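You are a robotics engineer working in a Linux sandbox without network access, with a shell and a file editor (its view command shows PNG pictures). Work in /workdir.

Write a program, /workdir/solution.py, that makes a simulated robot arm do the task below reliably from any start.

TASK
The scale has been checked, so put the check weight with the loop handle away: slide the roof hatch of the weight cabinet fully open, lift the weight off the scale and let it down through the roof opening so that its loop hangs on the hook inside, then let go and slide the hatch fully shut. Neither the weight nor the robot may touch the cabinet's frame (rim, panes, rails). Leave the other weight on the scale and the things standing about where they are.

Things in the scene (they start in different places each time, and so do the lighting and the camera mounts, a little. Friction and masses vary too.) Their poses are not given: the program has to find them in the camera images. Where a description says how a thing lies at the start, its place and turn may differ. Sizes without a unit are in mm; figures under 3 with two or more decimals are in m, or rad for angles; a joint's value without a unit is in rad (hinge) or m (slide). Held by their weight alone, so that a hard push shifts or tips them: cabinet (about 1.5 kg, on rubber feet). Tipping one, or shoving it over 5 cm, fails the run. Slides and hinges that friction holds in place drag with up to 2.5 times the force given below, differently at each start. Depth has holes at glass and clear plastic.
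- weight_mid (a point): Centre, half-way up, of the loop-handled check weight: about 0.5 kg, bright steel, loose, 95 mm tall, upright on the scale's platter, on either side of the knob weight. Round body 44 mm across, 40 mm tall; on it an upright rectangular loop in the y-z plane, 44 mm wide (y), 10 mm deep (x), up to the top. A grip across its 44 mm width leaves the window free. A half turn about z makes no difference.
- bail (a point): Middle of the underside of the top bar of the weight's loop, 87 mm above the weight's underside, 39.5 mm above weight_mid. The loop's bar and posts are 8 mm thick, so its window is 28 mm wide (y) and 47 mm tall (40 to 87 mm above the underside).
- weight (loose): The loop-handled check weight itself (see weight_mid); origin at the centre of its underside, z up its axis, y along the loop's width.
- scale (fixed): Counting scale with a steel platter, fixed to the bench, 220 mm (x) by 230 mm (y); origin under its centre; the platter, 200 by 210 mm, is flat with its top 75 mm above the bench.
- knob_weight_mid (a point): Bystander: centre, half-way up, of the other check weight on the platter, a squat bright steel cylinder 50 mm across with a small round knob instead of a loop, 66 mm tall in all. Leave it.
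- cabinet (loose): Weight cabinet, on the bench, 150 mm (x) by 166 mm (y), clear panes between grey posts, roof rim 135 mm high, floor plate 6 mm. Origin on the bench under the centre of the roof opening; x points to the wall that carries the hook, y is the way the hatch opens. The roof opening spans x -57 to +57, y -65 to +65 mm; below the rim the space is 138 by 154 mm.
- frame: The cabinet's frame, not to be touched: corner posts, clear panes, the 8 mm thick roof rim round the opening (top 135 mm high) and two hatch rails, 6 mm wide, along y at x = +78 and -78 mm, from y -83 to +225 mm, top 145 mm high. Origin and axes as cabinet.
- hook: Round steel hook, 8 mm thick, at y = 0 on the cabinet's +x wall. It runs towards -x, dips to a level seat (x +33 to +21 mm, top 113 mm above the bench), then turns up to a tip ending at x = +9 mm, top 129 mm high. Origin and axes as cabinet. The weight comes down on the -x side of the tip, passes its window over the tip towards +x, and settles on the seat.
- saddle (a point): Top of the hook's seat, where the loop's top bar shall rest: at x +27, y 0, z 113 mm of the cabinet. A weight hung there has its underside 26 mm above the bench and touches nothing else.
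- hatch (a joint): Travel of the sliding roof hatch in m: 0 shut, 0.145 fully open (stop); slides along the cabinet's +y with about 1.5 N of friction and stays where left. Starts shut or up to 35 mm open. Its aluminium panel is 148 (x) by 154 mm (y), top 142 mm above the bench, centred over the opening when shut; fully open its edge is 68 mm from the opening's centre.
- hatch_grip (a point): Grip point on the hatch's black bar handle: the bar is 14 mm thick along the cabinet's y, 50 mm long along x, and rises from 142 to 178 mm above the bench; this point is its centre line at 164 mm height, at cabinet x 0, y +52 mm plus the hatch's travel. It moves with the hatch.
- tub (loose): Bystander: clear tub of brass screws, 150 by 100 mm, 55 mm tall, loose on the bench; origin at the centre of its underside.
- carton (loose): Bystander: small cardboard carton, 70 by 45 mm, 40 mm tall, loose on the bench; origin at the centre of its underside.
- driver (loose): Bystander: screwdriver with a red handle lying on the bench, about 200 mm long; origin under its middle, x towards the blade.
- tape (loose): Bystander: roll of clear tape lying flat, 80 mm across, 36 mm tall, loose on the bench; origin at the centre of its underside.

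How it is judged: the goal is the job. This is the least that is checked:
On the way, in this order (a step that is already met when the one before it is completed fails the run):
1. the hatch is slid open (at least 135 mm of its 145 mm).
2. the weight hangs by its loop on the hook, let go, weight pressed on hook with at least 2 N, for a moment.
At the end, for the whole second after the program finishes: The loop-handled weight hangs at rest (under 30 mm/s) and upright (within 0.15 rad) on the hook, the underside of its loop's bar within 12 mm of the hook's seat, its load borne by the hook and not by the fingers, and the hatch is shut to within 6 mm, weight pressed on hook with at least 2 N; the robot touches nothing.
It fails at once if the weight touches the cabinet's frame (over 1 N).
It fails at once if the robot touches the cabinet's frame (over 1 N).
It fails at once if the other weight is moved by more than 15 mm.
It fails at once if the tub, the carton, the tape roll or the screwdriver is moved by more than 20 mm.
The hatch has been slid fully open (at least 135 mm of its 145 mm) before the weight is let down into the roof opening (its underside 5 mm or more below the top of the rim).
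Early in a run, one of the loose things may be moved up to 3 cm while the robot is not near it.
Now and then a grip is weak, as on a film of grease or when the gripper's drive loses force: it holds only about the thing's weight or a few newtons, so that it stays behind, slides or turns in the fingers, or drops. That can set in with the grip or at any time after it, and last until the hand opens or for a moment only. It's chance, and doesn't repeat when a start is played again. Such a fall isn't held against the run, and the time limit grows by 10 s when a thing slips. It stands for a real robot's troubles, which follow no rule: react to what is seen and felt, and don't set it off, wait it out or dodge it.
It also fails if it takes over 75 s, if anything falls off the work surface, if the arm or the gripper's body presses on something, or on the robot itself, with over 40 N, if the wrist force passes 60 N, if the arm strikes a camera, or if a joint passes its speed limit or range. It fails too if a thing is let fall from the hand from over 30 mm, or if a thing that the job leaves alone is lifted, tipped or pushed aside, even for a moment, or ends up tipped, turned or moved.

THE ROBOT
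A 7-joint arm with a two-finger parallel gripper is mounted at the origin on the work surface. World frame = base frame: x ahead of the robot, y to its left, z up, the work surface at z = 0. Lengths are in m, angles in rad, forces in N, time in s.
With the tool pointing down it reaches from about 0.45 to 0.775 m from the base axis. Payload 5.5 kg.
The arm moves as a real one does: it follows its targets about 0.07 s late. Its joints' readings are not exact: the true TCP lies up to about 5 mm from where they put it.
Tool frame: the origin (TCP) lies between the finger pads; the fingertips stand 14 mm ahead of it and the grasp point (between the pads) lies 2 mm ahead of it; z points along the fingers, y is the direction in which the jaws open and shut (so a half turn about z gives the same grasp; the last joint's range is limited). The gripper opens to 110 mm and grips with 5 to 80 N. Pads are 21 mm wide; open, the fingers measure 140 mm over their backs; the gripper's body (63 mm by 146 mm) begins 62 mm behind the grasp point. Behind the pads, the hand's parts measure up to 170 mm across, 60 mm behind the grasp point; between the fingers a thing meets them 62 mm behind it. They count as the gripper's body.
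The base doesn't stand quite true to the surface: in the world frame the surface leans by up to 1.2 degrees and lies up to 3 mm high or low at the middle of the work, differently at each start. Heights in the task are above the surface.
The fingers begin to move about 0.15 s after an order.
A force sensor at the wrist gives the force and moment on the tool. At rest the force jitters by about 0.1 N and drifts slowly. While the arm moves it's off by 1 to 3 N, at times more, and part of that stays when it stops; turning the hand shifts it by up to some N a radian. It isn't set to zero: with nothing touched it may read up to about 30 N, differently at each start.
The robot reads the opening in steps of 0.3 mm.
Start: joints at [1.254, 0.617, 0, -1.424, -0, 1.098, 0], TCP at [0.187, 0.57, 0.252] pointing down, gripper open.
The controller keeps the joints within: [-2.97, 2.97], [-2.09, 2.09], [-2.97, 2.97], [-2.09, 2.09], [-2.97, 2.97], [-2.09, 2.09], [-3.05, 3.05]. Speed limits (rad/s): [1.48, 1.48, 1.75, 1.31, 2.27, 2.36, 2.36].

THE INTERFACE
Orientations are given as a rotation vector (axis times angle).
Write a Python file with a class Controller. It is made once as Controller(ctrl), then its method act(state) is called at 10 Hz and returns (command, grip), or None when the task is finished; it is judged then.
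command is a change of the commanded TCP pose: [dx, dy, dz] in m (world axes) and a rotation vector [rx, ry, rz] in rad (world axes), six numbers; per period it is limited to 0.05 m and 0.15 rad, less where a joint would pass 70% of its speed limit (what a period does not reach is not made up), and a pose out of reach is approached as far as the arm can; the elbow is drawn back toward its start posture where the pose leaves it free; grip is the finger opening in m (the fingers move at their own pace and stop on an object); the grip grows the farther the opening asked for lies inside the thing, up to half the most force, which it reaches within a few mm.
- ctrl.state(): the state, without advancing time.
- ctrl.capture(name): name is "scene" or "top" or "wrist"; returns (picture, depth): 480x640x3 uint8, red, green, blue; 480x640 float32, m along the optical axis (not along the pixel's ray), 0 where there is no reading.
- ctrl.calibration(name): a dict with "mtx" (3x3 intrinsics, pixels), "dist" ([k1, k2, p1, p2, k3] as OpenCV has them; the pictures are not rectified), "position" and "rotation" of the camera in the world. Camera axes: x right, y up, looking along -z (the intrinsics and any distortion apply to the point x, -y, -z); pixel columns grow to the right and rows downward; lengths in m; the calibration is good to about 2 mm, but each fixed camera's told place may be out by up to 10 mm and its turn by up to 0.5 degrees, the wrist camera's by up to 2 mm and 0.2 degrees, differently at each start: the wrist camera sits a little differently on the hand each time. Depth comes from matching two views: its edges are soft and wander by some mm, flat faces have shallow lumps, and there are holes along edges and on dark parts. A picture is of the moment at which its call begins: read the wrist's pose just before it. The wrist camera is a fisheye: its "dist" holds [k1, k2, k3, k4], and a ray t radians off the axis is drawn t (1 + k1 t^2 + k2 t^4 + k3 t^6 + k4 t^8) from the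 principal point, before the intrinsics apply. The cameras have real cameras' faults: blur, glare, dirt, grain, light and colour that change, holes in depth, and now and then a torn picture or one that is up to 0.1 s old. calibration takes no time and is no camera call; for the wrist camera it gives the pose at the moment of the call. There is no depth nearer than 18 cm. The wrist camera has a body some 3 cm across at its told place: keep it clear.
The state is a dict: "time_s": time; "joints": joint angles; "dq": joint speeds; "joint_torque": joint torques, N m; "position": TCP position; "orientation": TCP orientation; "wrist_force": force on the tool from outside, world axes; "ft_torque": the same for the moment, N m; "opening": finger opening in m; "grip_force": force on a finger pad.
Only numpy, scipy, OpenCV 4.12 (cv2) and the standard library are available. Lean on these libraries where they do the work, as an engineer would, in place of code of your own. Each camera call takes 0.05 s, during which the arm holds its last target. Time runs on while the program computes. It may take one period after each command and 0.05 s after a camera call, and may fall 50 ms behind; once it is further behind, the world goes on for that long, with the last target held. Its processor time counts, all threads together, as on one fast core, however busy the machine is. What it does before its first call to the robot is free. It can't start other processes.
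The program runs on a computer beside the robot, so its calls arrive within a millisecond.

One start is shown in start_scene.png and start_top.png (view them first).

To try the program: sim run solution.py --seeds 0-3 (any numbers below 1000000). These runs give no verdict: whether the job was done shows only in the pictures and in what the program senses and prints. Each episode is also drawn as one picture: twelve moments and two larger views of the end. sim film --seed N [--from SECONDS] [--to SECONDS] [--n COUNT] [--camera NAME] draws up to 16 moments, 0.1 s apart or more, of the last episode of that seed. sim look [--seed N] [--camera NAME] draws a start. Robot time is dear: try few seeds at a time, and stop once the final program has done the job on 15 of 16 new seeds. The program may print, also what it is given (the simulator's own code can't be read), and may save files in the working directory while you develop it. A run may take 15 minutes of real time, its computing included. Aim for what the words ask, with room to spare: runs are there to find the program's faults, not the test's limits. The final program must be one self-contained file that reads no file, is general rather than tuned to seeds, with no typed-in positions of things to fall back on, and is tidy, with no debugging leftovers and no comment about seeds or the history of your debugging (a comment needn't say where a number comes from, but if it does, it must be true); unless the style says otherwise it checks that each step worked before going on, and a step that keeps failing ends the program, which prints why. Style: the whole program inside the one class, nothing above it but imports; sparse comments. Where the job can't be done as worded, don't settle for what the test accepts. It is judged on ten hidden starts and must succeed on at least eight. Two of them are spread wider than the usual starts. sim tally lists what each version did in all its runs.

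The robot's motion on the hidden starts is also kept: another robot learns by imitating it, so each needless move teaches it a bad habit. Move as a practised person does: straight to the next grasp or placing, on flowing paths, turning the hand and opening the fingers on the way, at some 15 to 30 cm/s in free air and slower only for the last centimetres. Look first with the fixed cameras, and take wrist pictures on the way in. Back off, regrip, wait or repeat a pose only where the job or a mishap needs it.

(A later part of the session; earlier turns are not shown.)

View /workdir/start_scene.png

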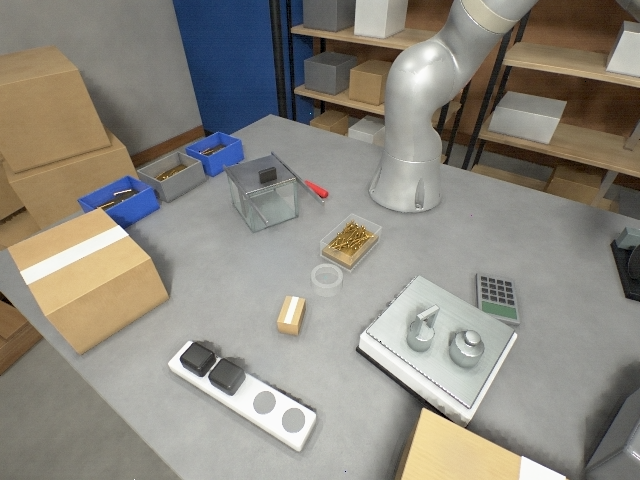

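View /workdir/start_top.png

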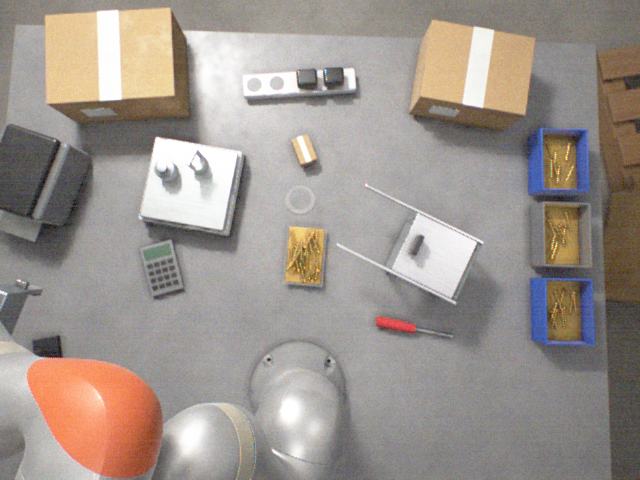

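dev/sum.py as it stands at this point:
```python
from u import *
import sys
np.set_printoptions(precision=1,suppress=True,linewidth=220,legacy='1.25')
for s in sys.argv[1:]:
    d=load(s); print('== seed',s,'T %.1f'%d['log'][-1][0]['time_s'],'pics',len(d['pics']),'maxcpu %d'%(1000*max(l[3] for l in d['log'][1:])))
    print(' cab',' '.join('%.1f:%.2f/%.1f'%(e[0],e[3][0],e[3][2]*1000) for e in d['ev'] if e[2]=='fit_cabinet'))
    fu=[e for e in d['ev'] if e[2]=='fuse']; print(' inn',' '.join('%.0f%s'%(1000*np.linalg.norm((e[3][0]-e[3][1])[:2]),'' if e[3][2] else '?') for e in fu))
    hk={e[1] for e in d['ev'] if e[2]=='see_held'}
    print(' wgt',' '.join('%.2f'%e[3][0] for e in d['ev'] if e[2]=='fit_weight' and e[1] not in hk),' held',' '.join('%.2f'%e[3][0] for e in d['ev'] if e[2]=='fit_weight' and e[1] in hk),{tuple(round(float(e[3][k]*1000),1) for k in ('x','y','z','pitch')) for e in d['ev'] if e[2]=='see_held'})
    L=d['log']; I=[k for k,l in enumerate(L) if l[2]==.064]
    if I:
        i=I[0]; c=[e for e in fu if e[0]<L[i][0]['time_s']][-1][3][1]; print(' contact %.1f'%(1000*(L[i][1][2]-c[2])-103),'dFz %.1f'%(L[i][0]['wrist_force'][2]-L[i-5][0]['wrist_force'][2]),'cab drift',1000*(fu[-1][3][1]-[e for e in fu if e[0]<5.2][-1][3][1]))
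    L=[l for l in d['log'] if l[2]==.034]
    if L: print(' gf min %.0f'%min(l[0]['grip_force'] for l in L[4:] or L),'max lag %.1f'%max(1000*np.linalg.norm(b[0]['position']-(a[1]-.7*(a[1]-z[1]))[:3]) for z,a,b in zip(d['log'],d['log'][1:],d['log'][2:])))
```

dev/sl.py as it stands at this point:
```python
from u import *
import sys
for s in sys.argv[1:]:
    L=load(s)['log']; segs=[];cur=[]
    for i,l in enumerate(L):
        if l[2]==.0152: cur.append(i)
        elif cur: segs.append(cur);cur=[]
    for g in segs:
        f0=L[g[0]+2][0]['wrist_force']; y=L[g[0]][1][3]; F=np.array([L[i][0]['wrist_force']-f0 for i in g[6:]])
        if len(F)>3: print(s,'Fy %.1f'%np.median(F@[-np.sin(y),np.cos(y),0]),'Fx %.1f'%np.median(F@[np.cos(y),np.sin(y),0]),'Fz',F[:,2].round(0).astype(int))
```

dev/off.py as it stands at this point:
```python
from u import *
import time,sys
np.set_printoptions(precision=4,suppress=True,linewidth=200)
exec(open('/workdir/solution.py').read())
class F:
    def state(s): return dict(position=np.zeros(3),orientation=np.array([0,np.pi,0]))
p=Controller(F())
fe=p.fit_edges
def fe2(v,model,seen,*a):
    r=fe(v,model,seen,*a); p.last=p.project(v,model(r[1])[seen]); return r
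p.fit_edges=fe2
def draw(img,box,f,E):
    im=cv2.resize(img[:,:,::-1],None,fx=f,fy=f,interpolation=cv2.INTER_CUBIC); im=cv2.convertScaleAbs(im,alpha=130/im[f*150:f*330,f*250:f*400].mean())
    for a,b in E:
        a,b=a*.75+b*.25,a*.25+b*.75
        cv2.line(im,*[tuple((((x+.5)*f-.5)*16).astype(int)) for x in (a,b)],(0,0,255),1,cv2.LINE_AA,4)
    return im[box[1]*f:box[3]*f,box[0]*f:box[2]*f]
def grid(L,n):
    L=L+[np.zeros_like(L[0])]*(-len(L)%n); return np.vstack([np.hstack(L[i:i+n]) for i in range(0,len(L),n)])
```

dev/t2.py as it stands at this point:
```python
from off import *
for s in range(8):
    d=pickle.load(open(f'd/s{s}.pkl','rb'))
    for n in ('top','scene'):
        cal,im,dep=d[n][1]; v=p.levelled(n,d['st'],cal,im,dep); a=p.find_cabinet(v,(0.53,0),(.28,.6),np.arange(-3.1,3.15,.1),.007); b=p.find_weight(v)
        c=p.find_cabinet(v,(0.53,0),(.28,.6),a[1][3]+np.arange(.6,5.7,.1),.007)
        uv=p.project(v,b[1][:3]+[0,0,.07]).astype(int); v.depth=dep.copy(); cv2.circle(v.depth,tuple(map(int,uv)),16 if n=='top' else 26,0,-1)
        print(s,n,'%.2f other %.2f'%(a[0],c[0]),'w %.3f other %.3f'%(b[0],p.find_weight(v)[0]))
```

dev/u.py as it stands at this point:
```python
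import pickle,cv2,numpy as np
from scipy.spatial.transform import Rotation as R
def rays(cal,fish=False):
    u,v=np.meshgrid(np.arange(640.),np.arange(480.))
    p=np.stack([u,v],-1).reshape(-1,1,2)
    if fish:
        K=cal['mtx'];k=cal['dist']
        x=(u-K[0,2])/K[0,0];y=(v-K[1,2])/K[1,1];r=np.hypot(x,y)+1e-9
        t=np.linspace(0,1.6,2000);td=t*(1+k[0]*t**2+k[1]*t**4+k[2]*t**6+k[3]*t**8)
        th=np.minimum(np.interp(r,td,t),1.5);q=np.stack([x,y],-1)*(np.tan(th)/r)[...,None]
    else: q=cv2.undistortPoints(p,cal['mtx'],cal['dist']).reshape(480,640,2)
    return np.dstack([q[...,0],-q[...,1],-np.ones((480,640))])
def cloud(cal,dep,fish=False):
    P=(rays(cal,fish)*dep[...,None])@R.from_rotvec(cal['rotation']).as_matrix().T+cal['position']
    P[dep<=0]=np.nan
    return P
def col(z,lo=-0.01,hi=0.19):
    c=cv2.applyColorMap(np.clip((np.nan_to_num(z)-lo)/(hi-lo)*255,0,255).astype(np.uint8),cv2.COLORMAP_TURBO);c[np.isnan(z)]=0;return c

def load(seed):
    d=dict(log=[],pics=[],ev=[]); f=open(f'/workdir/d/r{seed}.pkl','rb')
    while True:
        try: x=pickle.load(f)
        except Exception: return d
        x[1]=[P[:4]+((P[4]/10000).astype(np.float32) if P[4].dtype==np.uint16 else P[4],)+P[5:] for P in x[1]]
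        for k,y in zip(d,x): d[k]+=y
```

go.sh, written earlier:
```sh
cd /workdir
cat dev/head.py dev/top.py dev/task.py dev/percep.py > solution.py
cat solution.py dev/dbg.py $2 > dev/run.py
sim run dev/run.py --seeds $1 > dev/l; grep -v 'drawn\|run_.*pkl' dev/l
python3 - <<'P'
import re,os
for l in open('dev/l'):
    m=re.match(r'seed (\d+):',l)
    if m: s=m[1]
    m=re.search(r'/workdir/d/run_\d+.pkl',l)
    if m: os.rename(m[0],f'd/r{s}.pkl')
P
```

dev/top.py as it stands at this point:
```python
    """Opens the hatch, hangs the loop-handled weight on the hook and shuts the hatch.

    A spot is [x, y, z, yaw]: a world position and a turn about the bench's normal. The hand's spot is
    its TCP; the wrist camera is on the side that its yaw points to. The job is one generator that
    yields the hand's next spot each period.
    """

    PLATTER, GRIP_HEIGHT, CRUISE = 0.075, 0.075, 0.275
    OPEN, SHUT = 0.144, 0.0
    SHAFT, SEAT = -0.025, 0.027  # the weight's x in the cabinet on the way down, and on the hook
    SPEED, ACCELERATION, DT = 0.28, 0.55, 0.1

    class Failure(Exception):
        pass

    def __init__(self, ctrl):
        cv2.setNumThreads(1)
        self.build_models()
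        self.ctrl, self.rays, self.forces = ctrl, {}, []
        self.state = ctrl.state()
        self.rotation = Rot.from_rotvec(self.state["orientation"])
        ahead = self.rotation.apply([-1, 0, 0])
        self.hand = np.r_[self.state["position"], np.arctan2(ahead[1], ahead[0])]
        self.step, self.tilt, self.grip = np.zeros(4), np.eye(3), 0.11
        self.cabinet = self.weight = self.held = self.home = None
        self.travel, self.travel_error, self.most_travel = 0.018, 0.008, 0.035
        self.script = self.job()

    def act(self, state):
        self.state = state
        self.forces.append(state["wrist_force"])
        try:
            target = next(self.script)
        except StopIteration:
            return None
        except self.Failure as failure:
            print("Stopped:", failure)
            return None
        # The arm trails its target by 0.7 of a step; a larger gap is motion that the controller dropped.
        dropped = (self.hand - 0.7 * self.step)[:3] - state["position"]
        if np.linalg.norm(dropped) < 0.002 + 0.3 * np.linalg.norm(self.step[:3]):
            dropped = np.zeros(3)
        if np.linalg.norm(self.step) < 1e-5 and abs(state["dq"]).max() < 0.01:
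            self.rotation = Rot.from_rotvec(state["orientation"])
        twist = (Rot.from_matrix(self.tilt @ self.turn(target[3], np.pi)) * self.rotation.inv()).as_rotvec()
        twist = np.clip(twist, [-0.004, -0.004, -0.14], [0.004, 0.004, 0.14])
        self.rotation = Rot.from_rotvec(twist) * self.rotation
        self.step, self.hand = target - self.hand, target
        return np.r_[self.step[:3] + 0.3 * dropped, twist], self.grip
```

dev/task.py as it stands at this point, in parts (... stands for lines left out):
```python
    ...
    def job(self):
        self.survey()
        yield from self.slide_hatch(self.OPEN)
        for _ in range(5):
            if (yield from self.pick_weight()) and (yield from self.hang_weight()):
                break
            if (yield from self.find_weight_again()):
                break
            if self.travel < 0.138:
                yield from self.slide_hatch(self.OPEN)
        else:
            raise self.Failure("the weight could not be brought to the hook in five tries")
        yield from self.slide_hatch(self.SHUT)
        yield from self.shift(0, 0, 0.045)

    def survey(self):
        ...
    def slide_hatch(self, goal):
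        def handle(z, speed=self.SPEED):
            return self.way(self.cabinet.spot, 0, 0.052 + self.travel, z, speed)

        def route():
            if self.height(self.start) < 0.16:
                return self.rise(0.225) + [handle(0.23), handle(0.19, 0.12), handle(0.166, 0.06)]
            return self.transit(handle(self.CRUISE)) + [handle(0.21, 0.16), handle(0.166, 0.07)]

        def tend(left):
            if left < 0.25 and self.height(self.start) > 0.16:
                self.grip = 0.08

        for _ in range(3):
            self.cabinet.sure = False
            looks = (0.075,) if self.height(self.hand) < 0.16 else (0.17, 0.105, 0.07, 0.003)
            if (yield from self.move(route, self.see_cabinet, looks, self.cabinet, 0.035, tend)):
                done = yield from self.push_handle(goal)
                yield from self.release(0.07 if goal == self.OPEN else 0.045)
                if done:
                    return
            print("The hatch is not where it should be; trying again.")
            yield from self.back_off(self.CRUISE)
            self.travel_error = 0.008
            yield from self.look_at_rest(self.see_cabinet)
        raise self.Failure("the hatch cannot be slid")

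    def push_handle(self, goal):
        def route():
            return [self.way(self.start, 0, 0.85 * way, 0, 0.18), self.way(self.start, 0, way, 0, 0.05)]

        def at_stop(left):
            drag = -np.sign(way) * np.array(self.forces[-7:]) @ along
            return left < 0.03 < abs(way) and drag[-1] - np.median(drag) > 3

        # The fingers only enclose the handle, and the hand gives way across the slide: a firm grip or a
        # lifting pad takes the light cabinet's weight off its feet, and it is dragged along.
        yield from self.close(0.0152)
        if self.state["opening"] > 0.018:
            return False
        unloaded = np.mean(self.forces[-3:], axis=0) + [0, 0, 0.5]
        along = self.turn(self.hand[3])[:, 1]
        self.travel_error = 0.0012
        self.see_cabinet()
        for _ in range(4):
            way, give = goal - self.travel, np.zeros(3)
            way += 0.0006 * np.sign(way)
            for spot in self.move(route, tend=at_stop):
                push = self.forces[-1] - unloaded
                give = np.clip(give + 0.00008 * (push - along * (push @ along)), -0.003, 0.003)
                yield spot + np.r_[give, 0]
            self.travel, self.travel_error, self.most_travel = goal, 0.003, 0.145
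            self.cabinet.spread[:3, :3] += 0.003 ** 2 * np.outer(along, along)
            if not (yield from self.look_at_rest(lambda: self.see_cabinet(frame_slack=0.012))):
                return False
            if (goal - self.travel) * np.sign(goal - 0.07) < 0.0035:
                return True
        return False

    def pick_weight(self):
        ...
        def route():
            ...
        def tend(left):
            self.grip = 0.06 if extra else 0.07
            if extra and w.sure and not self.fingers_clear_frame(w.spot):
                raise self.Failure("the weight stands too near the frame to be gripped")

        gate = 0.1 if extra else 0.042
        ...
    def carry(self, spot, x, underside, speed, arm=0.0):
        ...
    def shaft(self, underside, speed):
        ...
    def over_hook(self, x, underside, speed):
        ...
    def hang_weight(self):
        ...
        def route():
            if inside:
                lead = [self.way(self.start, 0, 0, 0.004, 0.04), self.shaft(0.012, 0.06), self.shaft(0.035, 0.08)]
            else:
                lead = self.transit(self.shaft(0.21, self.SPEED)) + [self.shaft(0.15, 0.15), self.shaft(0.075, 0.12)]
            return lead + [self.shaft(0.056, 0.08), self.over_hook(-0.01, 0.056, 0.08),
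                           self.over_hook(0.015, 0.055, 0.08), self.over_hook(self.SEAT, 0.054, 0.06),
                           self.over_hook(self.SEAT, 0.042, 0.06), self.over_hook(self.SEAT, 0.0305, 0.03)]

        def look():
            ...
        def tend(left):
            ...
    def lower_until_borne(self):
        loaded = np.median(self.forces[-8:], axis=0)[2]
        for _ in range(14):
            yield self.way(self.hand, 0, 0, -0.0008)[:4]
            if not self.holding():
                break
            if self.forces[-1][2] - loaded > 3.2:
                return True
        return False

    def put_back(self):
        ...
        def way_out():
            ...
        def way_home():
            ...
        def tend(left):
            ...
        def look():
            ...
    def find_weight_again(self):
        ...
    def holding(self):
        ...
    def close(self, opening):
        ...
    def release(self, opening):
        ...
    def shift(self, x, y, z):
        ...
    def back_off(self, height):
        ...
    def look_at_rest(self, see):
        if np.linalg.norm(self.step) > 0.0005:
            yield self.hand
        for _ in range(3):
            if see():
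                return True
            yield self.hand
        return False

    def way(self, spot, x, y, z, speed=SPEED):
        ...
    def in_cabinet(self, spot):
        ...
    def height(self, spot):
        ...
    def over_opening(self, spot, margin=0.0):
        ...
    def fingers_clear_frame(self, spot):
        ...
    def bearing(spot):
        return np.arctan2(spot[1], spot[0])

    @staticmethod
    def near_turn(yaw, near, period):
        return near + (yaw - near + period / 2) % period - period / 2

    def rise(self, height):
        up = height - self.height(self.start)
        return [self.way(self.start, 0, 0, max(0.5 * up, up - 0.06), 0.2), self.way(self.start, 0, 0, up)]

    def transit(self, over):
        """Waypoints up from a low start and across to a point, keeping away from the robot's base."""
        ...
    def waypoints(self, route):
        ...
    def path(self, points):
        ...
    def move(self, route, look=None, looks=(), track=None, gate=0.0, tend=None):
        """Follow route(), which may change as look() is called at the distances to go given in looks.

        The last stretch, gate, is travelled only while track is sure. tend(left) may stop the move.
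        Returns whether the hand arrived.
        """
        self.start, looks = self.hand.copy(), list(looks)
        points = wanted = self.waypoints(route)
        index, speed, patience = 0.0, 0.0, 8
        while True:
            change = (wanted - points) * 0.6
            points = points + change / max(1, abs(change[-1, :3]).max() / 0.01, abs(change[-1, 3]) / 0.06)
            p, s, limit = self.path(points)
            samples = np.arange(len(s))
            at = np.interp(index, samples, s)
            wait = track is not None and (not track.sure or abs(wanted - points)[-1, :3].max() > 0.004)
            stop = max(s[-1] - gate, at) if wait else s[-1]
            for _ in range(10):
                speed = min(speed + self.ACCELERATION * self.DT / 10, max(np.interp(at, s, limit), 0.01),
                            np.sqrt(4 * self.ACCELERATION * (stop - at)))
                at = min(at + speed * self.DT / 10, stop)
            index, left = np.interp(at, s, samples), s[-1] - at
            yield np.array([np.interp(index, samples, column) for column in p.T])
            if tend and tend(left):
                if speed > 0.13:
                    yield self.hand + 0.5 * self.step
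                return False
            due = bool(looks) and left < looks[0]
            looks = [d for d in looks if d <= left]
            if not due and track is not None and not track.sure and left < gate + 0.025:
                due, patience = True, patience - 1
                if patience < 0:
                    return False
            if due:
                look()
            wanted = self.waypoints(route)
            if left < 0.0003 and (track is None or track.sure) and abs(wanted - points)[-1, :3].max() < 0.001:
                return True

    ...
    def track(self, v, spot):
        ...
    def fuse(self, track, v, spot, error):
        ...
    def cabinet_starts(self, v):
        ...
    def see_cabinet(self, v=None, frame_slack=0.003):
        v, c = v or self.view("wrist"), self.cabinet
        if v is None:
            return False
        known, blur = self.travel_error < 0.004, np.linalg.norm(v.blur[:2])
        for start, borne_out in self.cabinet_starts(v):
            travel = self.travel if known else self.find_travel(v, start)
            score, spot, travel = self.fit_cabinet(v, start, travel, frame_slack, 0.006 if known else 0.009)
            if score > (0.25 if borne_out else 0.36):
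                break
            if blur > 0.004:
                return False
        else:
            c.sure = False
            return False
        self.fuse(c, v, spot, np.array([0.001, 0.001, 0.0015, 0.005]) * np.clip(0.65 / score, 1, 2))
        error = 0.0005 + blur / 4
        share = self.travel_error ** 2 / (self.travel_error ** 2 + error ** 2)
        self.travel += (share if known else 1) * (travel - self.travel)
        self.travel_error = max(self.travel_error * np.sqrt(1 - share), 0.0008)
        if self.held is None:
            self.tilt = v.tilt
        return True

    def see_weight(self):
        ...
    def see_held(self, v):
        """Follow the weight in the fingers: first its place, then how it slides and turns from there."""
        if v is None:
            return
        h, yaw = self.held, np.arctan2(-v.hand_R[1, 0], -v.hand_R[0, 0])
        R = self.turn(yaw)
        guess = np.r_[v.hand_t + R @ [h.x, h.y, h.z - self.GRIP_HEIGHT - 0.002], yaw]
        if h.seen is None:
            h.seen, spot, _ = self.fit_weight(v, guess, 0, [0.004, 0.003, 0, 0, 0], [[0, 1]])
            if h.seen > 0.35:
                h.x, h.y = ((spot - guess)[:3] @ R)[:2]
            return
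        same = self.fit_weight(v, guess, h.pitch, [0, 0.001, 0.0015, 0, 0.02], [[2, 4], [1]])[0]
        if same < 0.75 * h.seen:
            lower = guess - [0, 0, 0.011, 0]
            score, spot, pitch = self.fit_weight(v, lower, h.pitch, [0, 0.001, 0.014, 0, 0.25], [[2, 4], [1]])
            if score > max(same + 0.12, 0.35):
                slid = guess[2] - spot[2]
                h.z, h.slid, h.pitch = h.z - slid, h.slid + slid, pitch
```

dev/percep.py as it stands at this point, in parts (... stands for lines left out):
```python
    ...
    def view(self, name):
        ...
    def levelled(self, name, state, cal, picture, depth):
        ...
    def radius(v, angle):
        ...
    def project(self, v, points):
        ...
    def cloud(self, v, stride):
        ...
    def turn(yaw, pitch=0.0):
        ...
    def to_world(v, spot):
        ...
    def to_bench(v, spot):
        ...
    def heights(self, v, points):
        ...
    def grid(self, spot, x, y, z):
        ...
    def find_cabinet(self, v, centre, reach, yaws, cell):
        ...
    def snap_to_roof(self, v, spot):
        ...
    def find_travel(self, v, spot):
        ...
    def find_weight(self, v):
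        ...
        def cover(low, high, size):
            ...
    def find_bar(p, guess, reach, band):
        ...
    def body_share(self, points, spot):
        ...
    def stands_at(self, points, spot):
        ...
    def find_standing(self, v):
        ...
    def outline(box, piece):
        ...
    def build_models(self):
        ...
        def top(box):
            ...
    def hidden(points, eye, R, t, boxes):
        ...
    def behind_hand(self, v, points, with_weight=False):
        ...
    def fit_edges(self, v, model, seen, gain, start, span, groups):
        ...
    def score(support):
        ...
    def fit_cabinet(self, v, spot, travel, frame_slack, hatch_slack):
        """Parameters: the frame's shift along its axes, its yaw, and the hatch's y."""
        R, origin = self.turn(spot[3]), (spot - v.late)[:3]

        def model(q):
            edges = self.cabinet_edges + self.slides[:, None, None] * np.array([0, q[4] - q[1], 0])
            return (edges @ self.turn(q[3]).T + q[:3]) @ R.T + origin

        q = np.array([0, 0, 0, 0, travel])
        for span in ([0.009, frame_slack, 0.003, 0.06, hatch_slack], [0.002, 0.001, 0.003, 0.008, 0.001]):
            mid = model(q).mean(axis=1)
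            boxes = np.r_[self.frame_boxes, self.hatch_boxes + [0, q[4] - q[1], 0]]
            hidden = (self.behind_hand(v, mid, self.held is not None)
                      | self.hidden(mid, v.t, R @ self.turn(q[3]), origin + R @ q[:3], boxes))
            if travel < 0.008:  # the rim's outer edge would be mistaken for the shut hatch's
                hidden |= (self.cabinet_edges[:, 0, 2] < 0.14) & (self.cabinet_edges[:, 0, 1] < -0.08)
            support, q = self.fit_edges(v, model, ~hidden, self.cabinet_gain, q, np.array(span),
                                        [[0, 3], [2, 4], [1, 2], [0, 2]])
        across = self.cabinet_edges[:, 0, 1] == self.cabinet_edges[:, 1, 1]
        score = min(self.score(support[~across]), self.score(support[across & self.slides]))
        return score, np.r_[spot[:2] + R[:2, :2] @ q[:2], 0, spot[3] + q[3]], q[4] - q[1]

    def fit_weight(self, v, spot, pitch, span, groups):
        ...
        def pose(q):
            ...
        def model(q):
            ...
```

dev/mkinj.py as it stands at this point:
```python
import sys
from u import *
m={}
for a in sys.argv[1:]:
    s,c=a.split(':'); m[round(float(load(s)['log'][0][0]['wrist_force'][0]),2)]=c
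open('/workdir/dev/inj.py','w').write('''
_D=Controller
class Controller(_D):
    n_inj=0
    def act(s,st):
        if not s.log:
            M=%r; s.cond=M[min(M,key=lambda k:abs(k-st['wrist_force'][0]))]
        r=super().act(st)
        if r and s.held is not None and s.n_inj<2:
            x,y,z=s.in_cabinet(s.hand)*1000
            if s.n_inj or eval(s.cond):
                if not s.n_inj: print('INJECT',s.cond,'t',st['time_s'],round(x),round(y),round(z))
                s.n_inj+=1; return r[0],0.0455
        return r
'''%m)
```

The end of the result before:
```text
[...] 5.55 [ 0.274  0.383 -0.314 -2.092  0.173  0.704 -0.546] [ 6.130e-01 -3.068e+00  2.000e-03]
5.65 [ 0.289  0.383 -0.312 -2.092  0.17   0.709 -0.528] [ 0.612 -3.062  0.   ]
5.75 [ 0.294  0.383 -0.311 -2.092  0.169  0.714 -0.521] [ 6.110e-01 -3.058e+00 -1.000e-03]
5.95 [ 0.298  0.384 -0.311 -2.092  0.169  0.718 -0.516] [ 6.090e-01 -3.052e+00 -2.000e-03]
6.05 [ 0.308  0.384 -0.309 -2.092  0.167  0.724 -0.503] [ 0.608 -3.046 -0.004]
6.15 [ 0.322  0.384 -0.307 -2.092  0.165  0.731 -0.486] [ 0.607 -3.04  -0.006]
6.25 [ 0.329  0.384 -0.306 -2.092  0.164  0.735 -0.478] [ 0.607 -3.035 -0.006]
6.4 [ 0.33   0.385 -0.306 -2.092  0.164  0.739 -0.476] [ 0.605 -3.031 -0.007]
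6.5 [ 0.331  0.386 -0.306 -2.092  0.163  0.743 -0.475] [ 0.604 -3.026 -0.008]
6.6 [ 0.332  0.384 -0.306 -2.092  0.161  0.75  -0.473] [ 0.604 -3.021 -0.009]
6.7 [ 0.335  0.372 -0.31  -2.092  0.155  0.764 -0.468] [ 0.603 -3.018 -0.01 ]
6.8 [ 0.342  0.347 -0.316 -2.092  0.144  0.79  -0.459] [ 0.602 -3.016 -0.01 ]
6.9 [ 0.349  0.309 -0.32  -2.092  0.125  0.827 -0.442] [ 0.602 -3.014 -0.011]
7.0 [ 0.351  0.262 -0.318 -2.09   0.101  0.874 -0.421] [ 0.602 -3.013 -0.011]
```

```bash
cd /workdir; python3 - <<'E'
def rep(a,b):
    global s
    assert a in s,a
    s=s.replace(a,b)
s=open('dev/top.py').read()
rep("""        twist = (Rot.from_matrix(self.tilt @ self.turn(target[3], np.pi)) * self.rotation.inv()).as_rotvec()
        twist = np.clip(twist, [-0.004, -0.004, -0.14], [0.004, 0.004, 0.14])
""","""        if self.held is None:
            self.lean += np.clip(self.lean_for([target, *self.coming]) - self.lean, -0.035, 0.035)
        wanted = Rot.from_matrix(self.tilt @ self.turn(target[3], np.pi + self.lean))
        twist = np.clip((wanted * self.rotation.inv()).as_rotvec(), [-0.04, -0.04, -0.135], [0.04, 0.04, 0.135])
""")
rep("        self.cabinet = self.weight","        self.lean, self.coming = 0.0, []\n        self.cabinet = self.weight")
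open('dev/top.py','w').write(s)
s=open('dev/task.py').read()
rep("""    def rise(self""",'''    def lean_for(self, spots):
        """The least pitch about the jaws' axis that keeps the wrist within the elbow's range at all spots."""
        leans = np.arange(-0.2, 0.2 if self.coming else 0.35, 0.002)
        tool = 0.27 * np.c_[np.sin(leans), 0 * leans, np.cos(leans)]
        reach = np.array([np.linalg.norm(s[:3] + tool @ (self.tilt @ self.turn(s[3])).T - [0, 0, 0.36], axis=1)
                          for s in spots])
        excess = np.maximum(abs(reach - 0.611) - 0.189, 0).max(axis=0)
        return leans[np.argmin(excess + 0.02 * abs(leans))]

    def rise(self''')
rep("""            self.grip = 0.06 if extra else 0.07
""","""            self.grip = 0.06 if extra else 0.07
            # The lean cannot change while the weight is held, so it must suit the hook as well.
            self.coming = [route()[-1]] + [self.way(self.cabinet.spot, x, 0, z) for x, z in (
                (self.SHAFT, 0.26), (self.SHAFT, 0.13), (self.SEAT, 0.13))]
""")
rep("""        yield from self.slide_hatch(self.SHUT)
""","""        yield from self.slide_hatch(self.SHUT)
""")
rep("""        for _ in range(3):
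            self.cabinet.sure = False
""","""        self.coming = []
        for _ in range(3):
            self.cabinet.sure = False
""")
rep("""        self.see_cabinet()
        for""","""        self.see_cabinet(frame_slack=0.0)
        for""")
rep("""        for _ in range(14):
            yield self.way(self.hand, 0, 0, -0.0008)[:4]""","""        for _ in range(18):
            yield self.way(self.hand, 0, 0, -0.0006)[:4]""")
rep("""- loaded > 3.2:
                return True""","""- loaded > 3.2:
                yield self.way(self.hand, 0, 0, 0.0004)[:4]
                return True""")
rep("self.SEAT, 0.0305, 0.03","self.SEAT, 0.0297, 0.03")
open('dev/task.py','w').write(s)
s=open('dev/percep.py').read()
rep("[0.002, 0.001, 0.003, 0.008, 0.001]","\n                     [0.002, min(frame_slack, 0.001), 0.003, 0.008, 0.001]")
s=s.replace("hatch_slack], \n","hatch_slack],\n")
open('dev/percep.py','w').write(s)
E
echo "    print(' q4max %.3f'%max(-l[0]['joints'][3] for l in d['log']))" >> dev/sum.py
bash dev/go.sh 12,14,15; python3 dev/sum.py 12 14 15; python3 dev/sl.py 12 14 15; tail -4 dev/l
```

```text
seed 12: ran (22.5 s)
  peaks (forces smoothed over 0.04 s; joint_speed as a share of its limit): {'wrist_N': 8.69, 'joint_speed': 0.54}
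  printed:
seed 14: ran (23.65 s)
  peaks (forces smoothed over 0.04 s; joint_speed as a share of its limit): {'wrist_N': 9.66, 'joint_speed': 0.43}
  printed:
seed 15: ran (22.5 s)
  peaks (forces smoothed over 0.04 s; joint_speed as a share of its limit): {'wrist_N': 8.74, 'joint_speed': 0.52}
  printed:
3 run
== seed 12 T 21.1 pics 24 maxcpu 130
 cab 2.8:0.47/31.9 3.0:0.66/32.7 3.4:0.79/32.3 4.0:0.76/32.4 4.6:0.76/32.1 5.8:0.70/144.4 12.5:0.62/142.9 12.8:0.73/143.4 13.0:0.75/143.5 17.6:0.46/145.4 18.9:0.71/144.6 20.2:0.74/-1.2
 inn 1? 0 0 0 0 0 0? 1 0 0 2 0 0 4 0 0
 wgt 0.30 0.42 0.45 0.49  held 0.44 0.61 0.60 0.58 0.55 0.38 0.33 0.30 {(0.1, 0.9, -0.0, 0.0)}
 contact 0.8 dFz 10.7 dF [-1.2  1.3  7.1] cab drift [-0.2  0.4 -0.2  0.7]
 gf min 40 max lag 1.5
 survey [0.78, 0.06, 0.25]
 q4max 2.070
== seed 14 T 22.2 pics 23 maxcpu 168
 cab 3.5:0.61/25.6 3.7:0.63/22.1 4.0:0.69/22.7 4.6:0.72/23.5 5.2:0.58/22.5 6.5:0.53/144.1 13.7:0.46/144.4 13.9:0.65/144.6 14.2:0.70/144.6 18.7:0.43/146.2 20.1:0.55/143.9 21.4:0.55/1.7
 inn 1? 3 0 1 0 1 1? 1 0 0 2 1 0 2 1 0
 wgt 0.29 0.38 0.48 0.47  held 0.32 0.42 0.46 0.44 0.45 0.25 0.23 0.23 {(0.0, 0.0, -0.0, 0.0)}
 contact 0.9 dFz 10.7 dF [-1.   1.2  8. ] cab drift [-0.9 -0.3 -0.5 -2.1]
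 gf min 40 max lag 1.7
 survey [0.83, 0.1]
 q4max 1.903
== seed 15 T 21.1 pics 24 maxcpu 151
 cab 3.0:0.38/8.1 3.3:0.49/8.4 3.6:0.71/8.3 3.8:0.60/8.3 4.2:0.76/7.3 4.9:0.76/8.6 6.2:0.66/144.9 12.6:0.52/144.3 12.8:0.52/143.7 13.0:0.60/144.4 17.4:0.42/145.9 18.8:0.65/145.8 20.2:0.79/1.3
 inn 0? 0 0? 2 1 0 1 1? 0 0 0 2 0 0 5 0 0
 wgt 0.34 0.49 0.53 0.53  held 0.37 0.49 0.51 0.57 0.58 0.37 0.33 {(0.5, 2.3, -0.0, 0.0)}
 contact 1.4 dFz 5.9 dF [1.5 0.7 3.7] cab drift [ 0.3 -1.5 -0.5  0.1]
 gf min 40 max lag 1.9
 survey [0.78, 0.18]
 q4max 1.831
12 Fy -3.7 Fx 0.1 Fz [ 0  1 -2  0 -1 -1 -1 -1  0 -1]
12 Fy 3.9 Fx 1.5 Fz [ 1  0  0  1  1  0  1 -1  2  3  0 -1]
14 Fy -3.5 Fx -0.6 Fz [-1  0  0  1 -1 -3  1  1  0  0  1]
14 Fy 3.3 Fx 0.9 Fz [0 2 3 1 1 2 2 2 0 2 2 1]
15 Fy -3.7 Fx -0.4 Fz [-1 -1 -2 -2 -2 -2 -2 -1 -2 -2  0  0]
15 Fy 3.9 Fx 1.0 Fz [ 0  3  2  0  1  3  2  2  0  1  3  0 -1]
seed 12 drawn, picture: /workdir/pics/film_52_12.png
seed 14 drawn, picture: /workdir/pics/film_52_14.png
seed 15 drawn, picture: /workdir/pics/film_52_15.png
3 run
```

```bash
cd /workdir; cat > dev/t2.py <<'E'
from off import *
from types import SimpleNamespace as N
for s in [7,8,12,13,14,15,16,17,18,19]:
    d=load(s); o='';o2=''
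    for e in [e for e in d['ev'] if e[2]=='see_held'][1:]:
        P=d['pics'][e[1]]; p.step=P[5]; v=p.levelled(*P[:5]); h=N(**e[3]); yaw=np.arctan2(-v.hand_R[1,0],-v.hand_R[0,0]); R=p.turn(yaw)
        for fake in (0,.004,.012):
            g=np.r_[v.hand_t+R@[h.x,h.y,fake-.077],yaw]
            same=p.fit_weight(v,g,0,[0,.001,.0015,0,.02],[[2,4],[1]])[0]
            sc,sp,pi=p.fit_weight(v,g-[0,0,.011,0],0,[0,.001,.014,0,.25],[[2,4],[1]])
            if fake==0: o+=' %.2f%+.2f(%.0f,%.2f)'%(same,sc-same,(g[2]-sp[2])*1000,pi)
            else: o2+=' %+.2f(%.0f)'%(sc-same,(g[2]-sp[2])*1000)+('' if fake<.01 else ' |')
    print(s,o); print('    ',o2)
E
python3 dev/t2.py
```

```text
7  0.65-0.01(1,-0.01) 0.57-0.05(1,0.01) 0.59-0.03(1,-0.01) 0.55-0.05(1,-0.00) 0.44-0.04(2,-0.04) 0.37-0.06(3,-0.01)
      +0.16(5) +0.34(13) | +0.17(5) +0.20(13) | +0.17(6) +0.19(13) | +0.09(5) +0.21(13) | +0.05(6) +0.24(15) | +0.07(7) +0.05(15) |
8  0.56-0.01(0,0.02) 0.54-0.02(-1,0.04) 0.55+0.02(-1,0.04) 0.61-0.01(-1,0.04) 0.48-0.00(-1,0.04) 0.41-0.01(1,0.00)
      +0.12(5) +0.27(12) | +0.09(3) +0.30(11) | +0.12(3) +0.27(11) | +0.16(3) +0.28(11) | +0.04(3) +0.20(11) | +0.07(5) +0.13(13) |
12  0.61-0.01(0,0.02) 0.60-0.07(0,0.02) 0.58+0.00(0,0.01) 0.55-0.01(0,0.03) 0.38-0.07(1,-0.01) 0.33-0.03(1,-0.01)
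      +0.13(5) +0.26(13) | +0.07(4) +0.29(12) | +0.19(4) +0.27(13) | +0.10(4) +0.25(12) | +0.05(5) +0.13(13) | +0.06(4) +0.15(13) |
13  0.63-0.03(0,-0.00) 0.49+0.01(-0,0.03) 0.49-0.04(0,0.01) 0.49-0.05(-1,0.03) 0.40-0.02(0,-0.01) 0.43-0.04(1,0.00)
      +0.20(5) +0.30(13) | +0.00(4) +0.23(12) | +0.05(4) +0.22(12) | +0.00(4) +0.12(12) | -0.02(4) +0.10(12) | +0.04(5) +0.07(13) |
14  0.42+0.04(4,-0.01) 0.46+0.03(4,-0.00) 0.44+0.02(4,0.00) 0.45+0.09(4,-0.00) 0.25+0.07(5,-0.03) 0.23+0.01(5,0.00)
      +0.13(8) +0.13(16) | +0.19(8) +0.24(16) | +0.14(8) +0.18(16) | +0.20(8) +0.22(16) | +0.14(9) +0.12(17) | -0.04(9) +0.03(5) |
15  0.49-0.02(0,0.02) 0.51-0.00(0,0.01) 0.57-0.02(0,0.01) 0.58-0.00(0,0.01) 0.37-0.10(1,-0.03) 0.33-0.03(1,-0.01)
      +0.06(4) +0.26(13) | +0.20(4) +0.28(13) | +0.25(4) +0.29(13) | +0.26(4) +0.22(13) | +0.12(5) +0.20(13) | +0.16(5) +0.09(13) |
16  0.56-0.06(-0,-0.01) 0.66-0.01(-1,0.02) 0.62-0.03(-1,0.02) 0.64-0.02(-1,0.02) 0.50-0.01(-0,0.00) 0.50-0.04(-1,0.00)
      +0.07(4) +0.19(11) | +0.02(4) +0.30(12) | +0.01(3) +0.32(12) | +0.01(3) +0.28(12) | +0.01(4) +0.27(11) | +0.06(4) +0.22(12) |
17  0.64-0.05(-0,-0.00) 0.59+0.00(-1,0.02) 0.64-0.02(-1,0.02) 0.68+0.00(-1,0.01) 0.60-0.01(-1,0.01) 0.62-0.03(-0,-0.01)
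      +0.11(4) +0.23(12) | -0.02(3) +0.31(11) | +0.05(3) +0.18(11) | +0.06(3) +0.27(11) | +0.04(3) +0.14(11) | +0.01(4) +0.16(12) |
18  0.57-0.01(1,-0.01) 0.64-0.02(1,-0.02) 0.67-0.00(-0,0.01) 0.71-0.05(0,-0.00) 0.67-0.04(0,-0.01) 0.60-0.03(0,0.00)
      +0.16(5) +0.27(13) | +0.03(4) +0.35(13) | +0.01(4) +0.35(12) | +0.31(4) +0.32(12) | +0.07(4) +0.32(12) | +0.16(4) +0.27(12) |
19  0.48-0.01(1,-0.01) 0.60-0.06(0,-0.01) 0.60-0.02(-0,0.01) 0.58-0.02(-1,0.02) 0.43-0.07(-1,-0.00) 0.37-0.07(-0,0.00)
      -0.01(4) +0.27(13) | +0.03(4) +0.40(12) | +0.25(4) +0.34(12) | +0.01(3) +0.30(11) | +0.06(5) +0.22(13) | +0.07(4) +0.09(12) |
```

```bash
cd /workdir; python3 - <<'E'
def rep(a,b):
    global s
    assert a in s,a
    s=s.replace(a,b)
s=open('dev/task.py').read()
a=s.index("        if h.seen is None:")
s=s[:a]+'''        if not h.seen:
            score, spot, _ = self.fit_weight(v, guess, 0, [0.004, 0.003, 0, 0, 0], [[0, 1]])
            if score > 0.22:
                h.x, h.y = ((spot - guess)[:3] @ R)[:2]
            h.seen = True
            return
        score, spot, pitch = self.fit_weight(v, guess - [0, 0, 0.011, 0], h.pitch,
                                             [0, 0.001, 0.014, 0, 0.25], [[2, 4], [1]])
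        slid = guess[2] - spot[2]
        if score > 0.3 and (abs(slid) > 0.003 or abs(pitch - h.pitch) > 0.07):
            h.z, h.slid, h.pitch = h.z - slid, h.slid + slid, pitch

'''
rep("seen=None","seen=False")
rep("""                if speed > 0.13:
                    yield self.hand + 0.5 * self.step
""","""                # Brake from a fast move; in a slow one, stay where the trailing arm has got to.
                yield self.hand + (0.5 if speed > 0.13 else -0.7) * self.step
""")
open('dev/task.py','w').write(s)
E
cat > dev/mkinj.py <<'E'
import sys
from u import *
m={}
for a in sys.argv[1:]:
    s,c=a.split(':',1); m[round(float(load(s)['log'][0][0]['wrist_force'][0]),2)]=c.split(':')
open('/workdir/dev/inj.py','w').write('''
_D=Controller
class Controller(_D):
    n_inj=0
    def lean_for(s,spots):
        if s.mode=='lean' and s.coming: return float(s.cond)
        return super().lean_for(spots)
    def act(s,st):
        if not s.log:
            M=%r; s.mode,s.cond=M[min(M,key=lambda k:abs(k-st['wrist_force'][0]))]
        on=False
        if s.held is not None and s.mode!='lean' and s.n_inj<(2 if s.mode=='drop' else 1):
            x,y,z=s.in_cabinet(s.hand)*1000
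            if s.n_inj or eval(s.cond):
                if not s.n_inj: print('INJECT',s.mode,s.cond,'t',st['time_s'],round(x),round(y),round(z))
                s.n_inj+=1; on=True
        if on and s.mode=='gf': st=dict(st,grip_force=3.)
        if on and s.mode=='hit': st=dict(st,wrist_force=st['wrist_force']+[-8,0,0])
        r=super().act(st)
        if on and s.mode=='drop': return r[0],0.0455
        if on and s.mode=='slide': return r[0],0.0440
        return r
'''%m)
E
python3 dev/mkinj.py '13:lean:0.19' '16:lean:-0.19' '17:gf:z>160' '18:hit:abs(y)<9 and z<140 and x>0' '19:slide:y<150' '7:drop:abs(y)<9 and z<140 and x>12'; bash dev/go.sh 7,13,16-19 dev/inj.py; python3 dev/sum.py 7 13 16 17 18 19 | grep -v 'survey\|inn'; grep drawn dev/l
```

```text
seed 7: ran (23.35 s)
  peaks (forces smoothed over 0.04 s; joint_speed as a share of its limit): {'wrist_N': 58.69, 'joint_speed': 0.54}
  printed:
    INJECT drop abs(y)<9 and z<140 and x>12 t 16.25 14 0 132
seed 13: ran (22.75 s)
  peaks (forces smoothed over 0.04 s; joint_speed as a share of its limit): {'wrist_N': 9.22, 'joint_speed': 0.45}
  printed:
seed 16: ran (22.75 s)
  peaks (forces smoothed over 0.04 s; joint_speed as a share of its limit): {'wrist_N': 11.31, 'joint_speed': 0.64}
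  printed:
seed 17: ran (25.15 s)
  peaks (forces smoothed over 0.04 s; joint_speed as a share of its limit): {'wrist_N': 8.35, 'joint_speed': 0.37}
  printed:
    INJECT gf z>160 t 10.5 -117 543 163
    The weight is sliding in the fingers.
seed 18: ran (32.45 s)
  peaks (forces smoothed over 0.04 s; joint_speed as a share of its limit): {'wrist_N': 12.97, 'joint_speed': 0.51}
  printed:
    INJECT hit abs(y)<9 and z<140 and x>0 t 13.65 3 0 132
    The weight met something.
seed 19: ran (23.35 s)
  peaks (forces smoothed over 0.04 s; joint_speed as a share of its limit): {'wrist_N': 9.48, 'joint_speed': 0.51}
  printed:
    INJECT slide y<150 t 12.85 4 132 287
6 run
== seed 7 T 21.9 pics 23 maxcpu 171
 cab 3.5:0.46/27.1 3.8:0.75/27.3 4.0:0.76/27.9 4.7:0.61/28.6 5.2:0.52/27.9 6.4:0.59/143.8 14.3:0.49/142.9 14.6:0.71/143.8 14.8:0.73/143.9 18.5:0.48/144.6 19.8:0.61/144.2 21.1:0.64/1.7
 wgt 0.27 0.42 0.58 0.54  held 0.54 0.63 0.50 0.56 0.51 0.41 0.38 {(-0.8, 1.2, -3.3, 20.7), (-0.8, 1.2, -0.0, 0.0)}
 contact 20.3 dFz 44.1 dF [-3.   0.4 22. ] cab drift [-1.   2.4  0.2 -0.5]
 gf min 0 max lag 2.6
 q4max 1.903
== seed 13 T 21.4 pics 23 maxcpu 186
 cab 3.0:0.60/4.2 3.4:0.70/5.4 3.6:0.77/3.5 4.3:0.79/3.2 4.8:0.67/3.1 6.2:0.64/144.2 12.8:0.47/142.7 12.9:0.59/144.1 13.2:0.63/143.8 17.8:0.56/145.1 19.1:0.63/143.8 20.5:0.54/-0.6
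 wgt 0.49 0.52 0.54 0.51  held 0.58 0.66 0.57 0.63 0.63 0.50 0.38 {(0.7, -0.4, -0.0, 0.0)}
 contact -0.3 dFz 9.8 dF [-0.8  0.4  5.9] cab drift [-0.6  0.2 -0.  -0.5]
 gf min 40 max lag 2.2
 q4max 1.938
== seed 16 T 21.4 pics 23 maxcpu 164
 cab 3.1:0.47/5.6 3.5:0.66/5.0 3.8:0.77/5.7 4.4:0.81/5.5 5.0:0.68/5.3 6.4:0.66/144.3 12.8:0.47/144.8 12.9:0.69/144.2 13.2:0.69/144.2 17.8:0.45/142.8 19.1:0.74/145.2 20.5:0.75/-0.4
 wgt 0.42 0.52 0.57 0.41  held 0.33 0.44 0.53 0.49 0.50 0.45 0.40 {(1.3, 0.9, -0.0, 0.0)}
 contact -0.1 dFz 14.7 dF [-2.4  1.7 10.5] cab drift [-0.6 -0.1  0.  -0.9]
 gf min 40 max lag 2.1
 q4max 1.883
== seed 17 T 23.8 pics 25 maxcpu 166
 cab 3.1:0.55/22.6 3.4:0.71/22.8 3.8:0.83/21.3 4.3:0.80/21.7 5.0:0.76/21.6 6.2:0.63/144.5 15.3:0.59/142.9 15.5:0.66/143.8 15.8:0.74/145.4 20.2:0.55/144.5 21.6:0.61/144.5 22.9:0.64/2.1
 wgt 0.34 0.41 0.52 0.59  held 0.48 0.47 0.51 0.61 0.59 0.67 0.71 0.60 0.64 {(-0.9, 1.1, -0.0, 0.0), (-1.3, 1.0, -0.0, 0.0)}
 contact 1.7 dFz 1.9 dF [ 5.7 -2.2  2.4] cab drift [-0.5  0.1  0.1 -0.7]
 gf min 0 max lag 1.9
 q4max 1.895
== seed 18 T 31.1 pics 31 maxcpu 171
 cab 3.0:0.63/24.9 3.4:0.74/23.3 3.6:0.73/23.2 4.2:0.77/23.8 4.8:0.66/22.9 6.1:0.51/144.8 11.9:0.59/143.8 12.2:0.56/143.9 12.3:0.52/143.8 22.4:0.61/143.6 22.7:0.54/143.8 22.9:0.52/143.9 27.5:0.47/146.0 28.9:0.58/144.3 30.2:0.52/-1.0
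 wgt 0.45 0.40 0.49 0.42  held 0.55 0.56 0.64 0.68 0.67 0.66 0.57 0.59 0.54 0.56 0.62 0.67 0.62 0.66 0.57 {(0.3, 0.4, -0.0, 0.0)}
 contact 0.5 dFz 11.8 dF [-0.2  0.4  8.4] cab drift [-0.4  1.  -0.1 -0.9]
 gf min 0 max lag 1.6
 q4max 1.855
== seed 19 T 21.9 pics 23 maxcpu 204
 cab 3.4:0.65/17.7 3.6:0.77/16.2 4.0:0.87/15.4 4.5:0.84/15.7 5.2:0.72/16.4 6.4:0.67/144.8 13.3:0.56/143.9 13.5:0.61/143.3 13.8:0.65/144.1 18.4:0.52/145.9 19.8:0.73/145.2 21.1:0.73/0.7
 wgt 0.44 0.36 0.42 0.49  held 0.40 0.48 0.54 0.54 0.53 0.42 0.32 {(0.7, 1.4, -0.0, 0.0)}
 contact 0.3 dFz 8.6 dF [-1.4  0.8  5.3] cab drift [-0.6 -0.1 -0.  -0.2]
 gf min 13 max lag 1.4
 q4max 1.917
seed 7 drawn, picture: /workdir/pics/film_58_7.png
seed 13 drawn, picture: /workdir/pics/film_58_13.png
seed 16 drawn, picture: /workdir/pics/film_58_16.png
seed 17 drawn, picture: /workdir/pics/film_58_17.png
seed 18 drawn, picture: /workdir/pics/film_58_18.png
seed 19 drawn, picture: /workdir/pics/film_58_19.png
```

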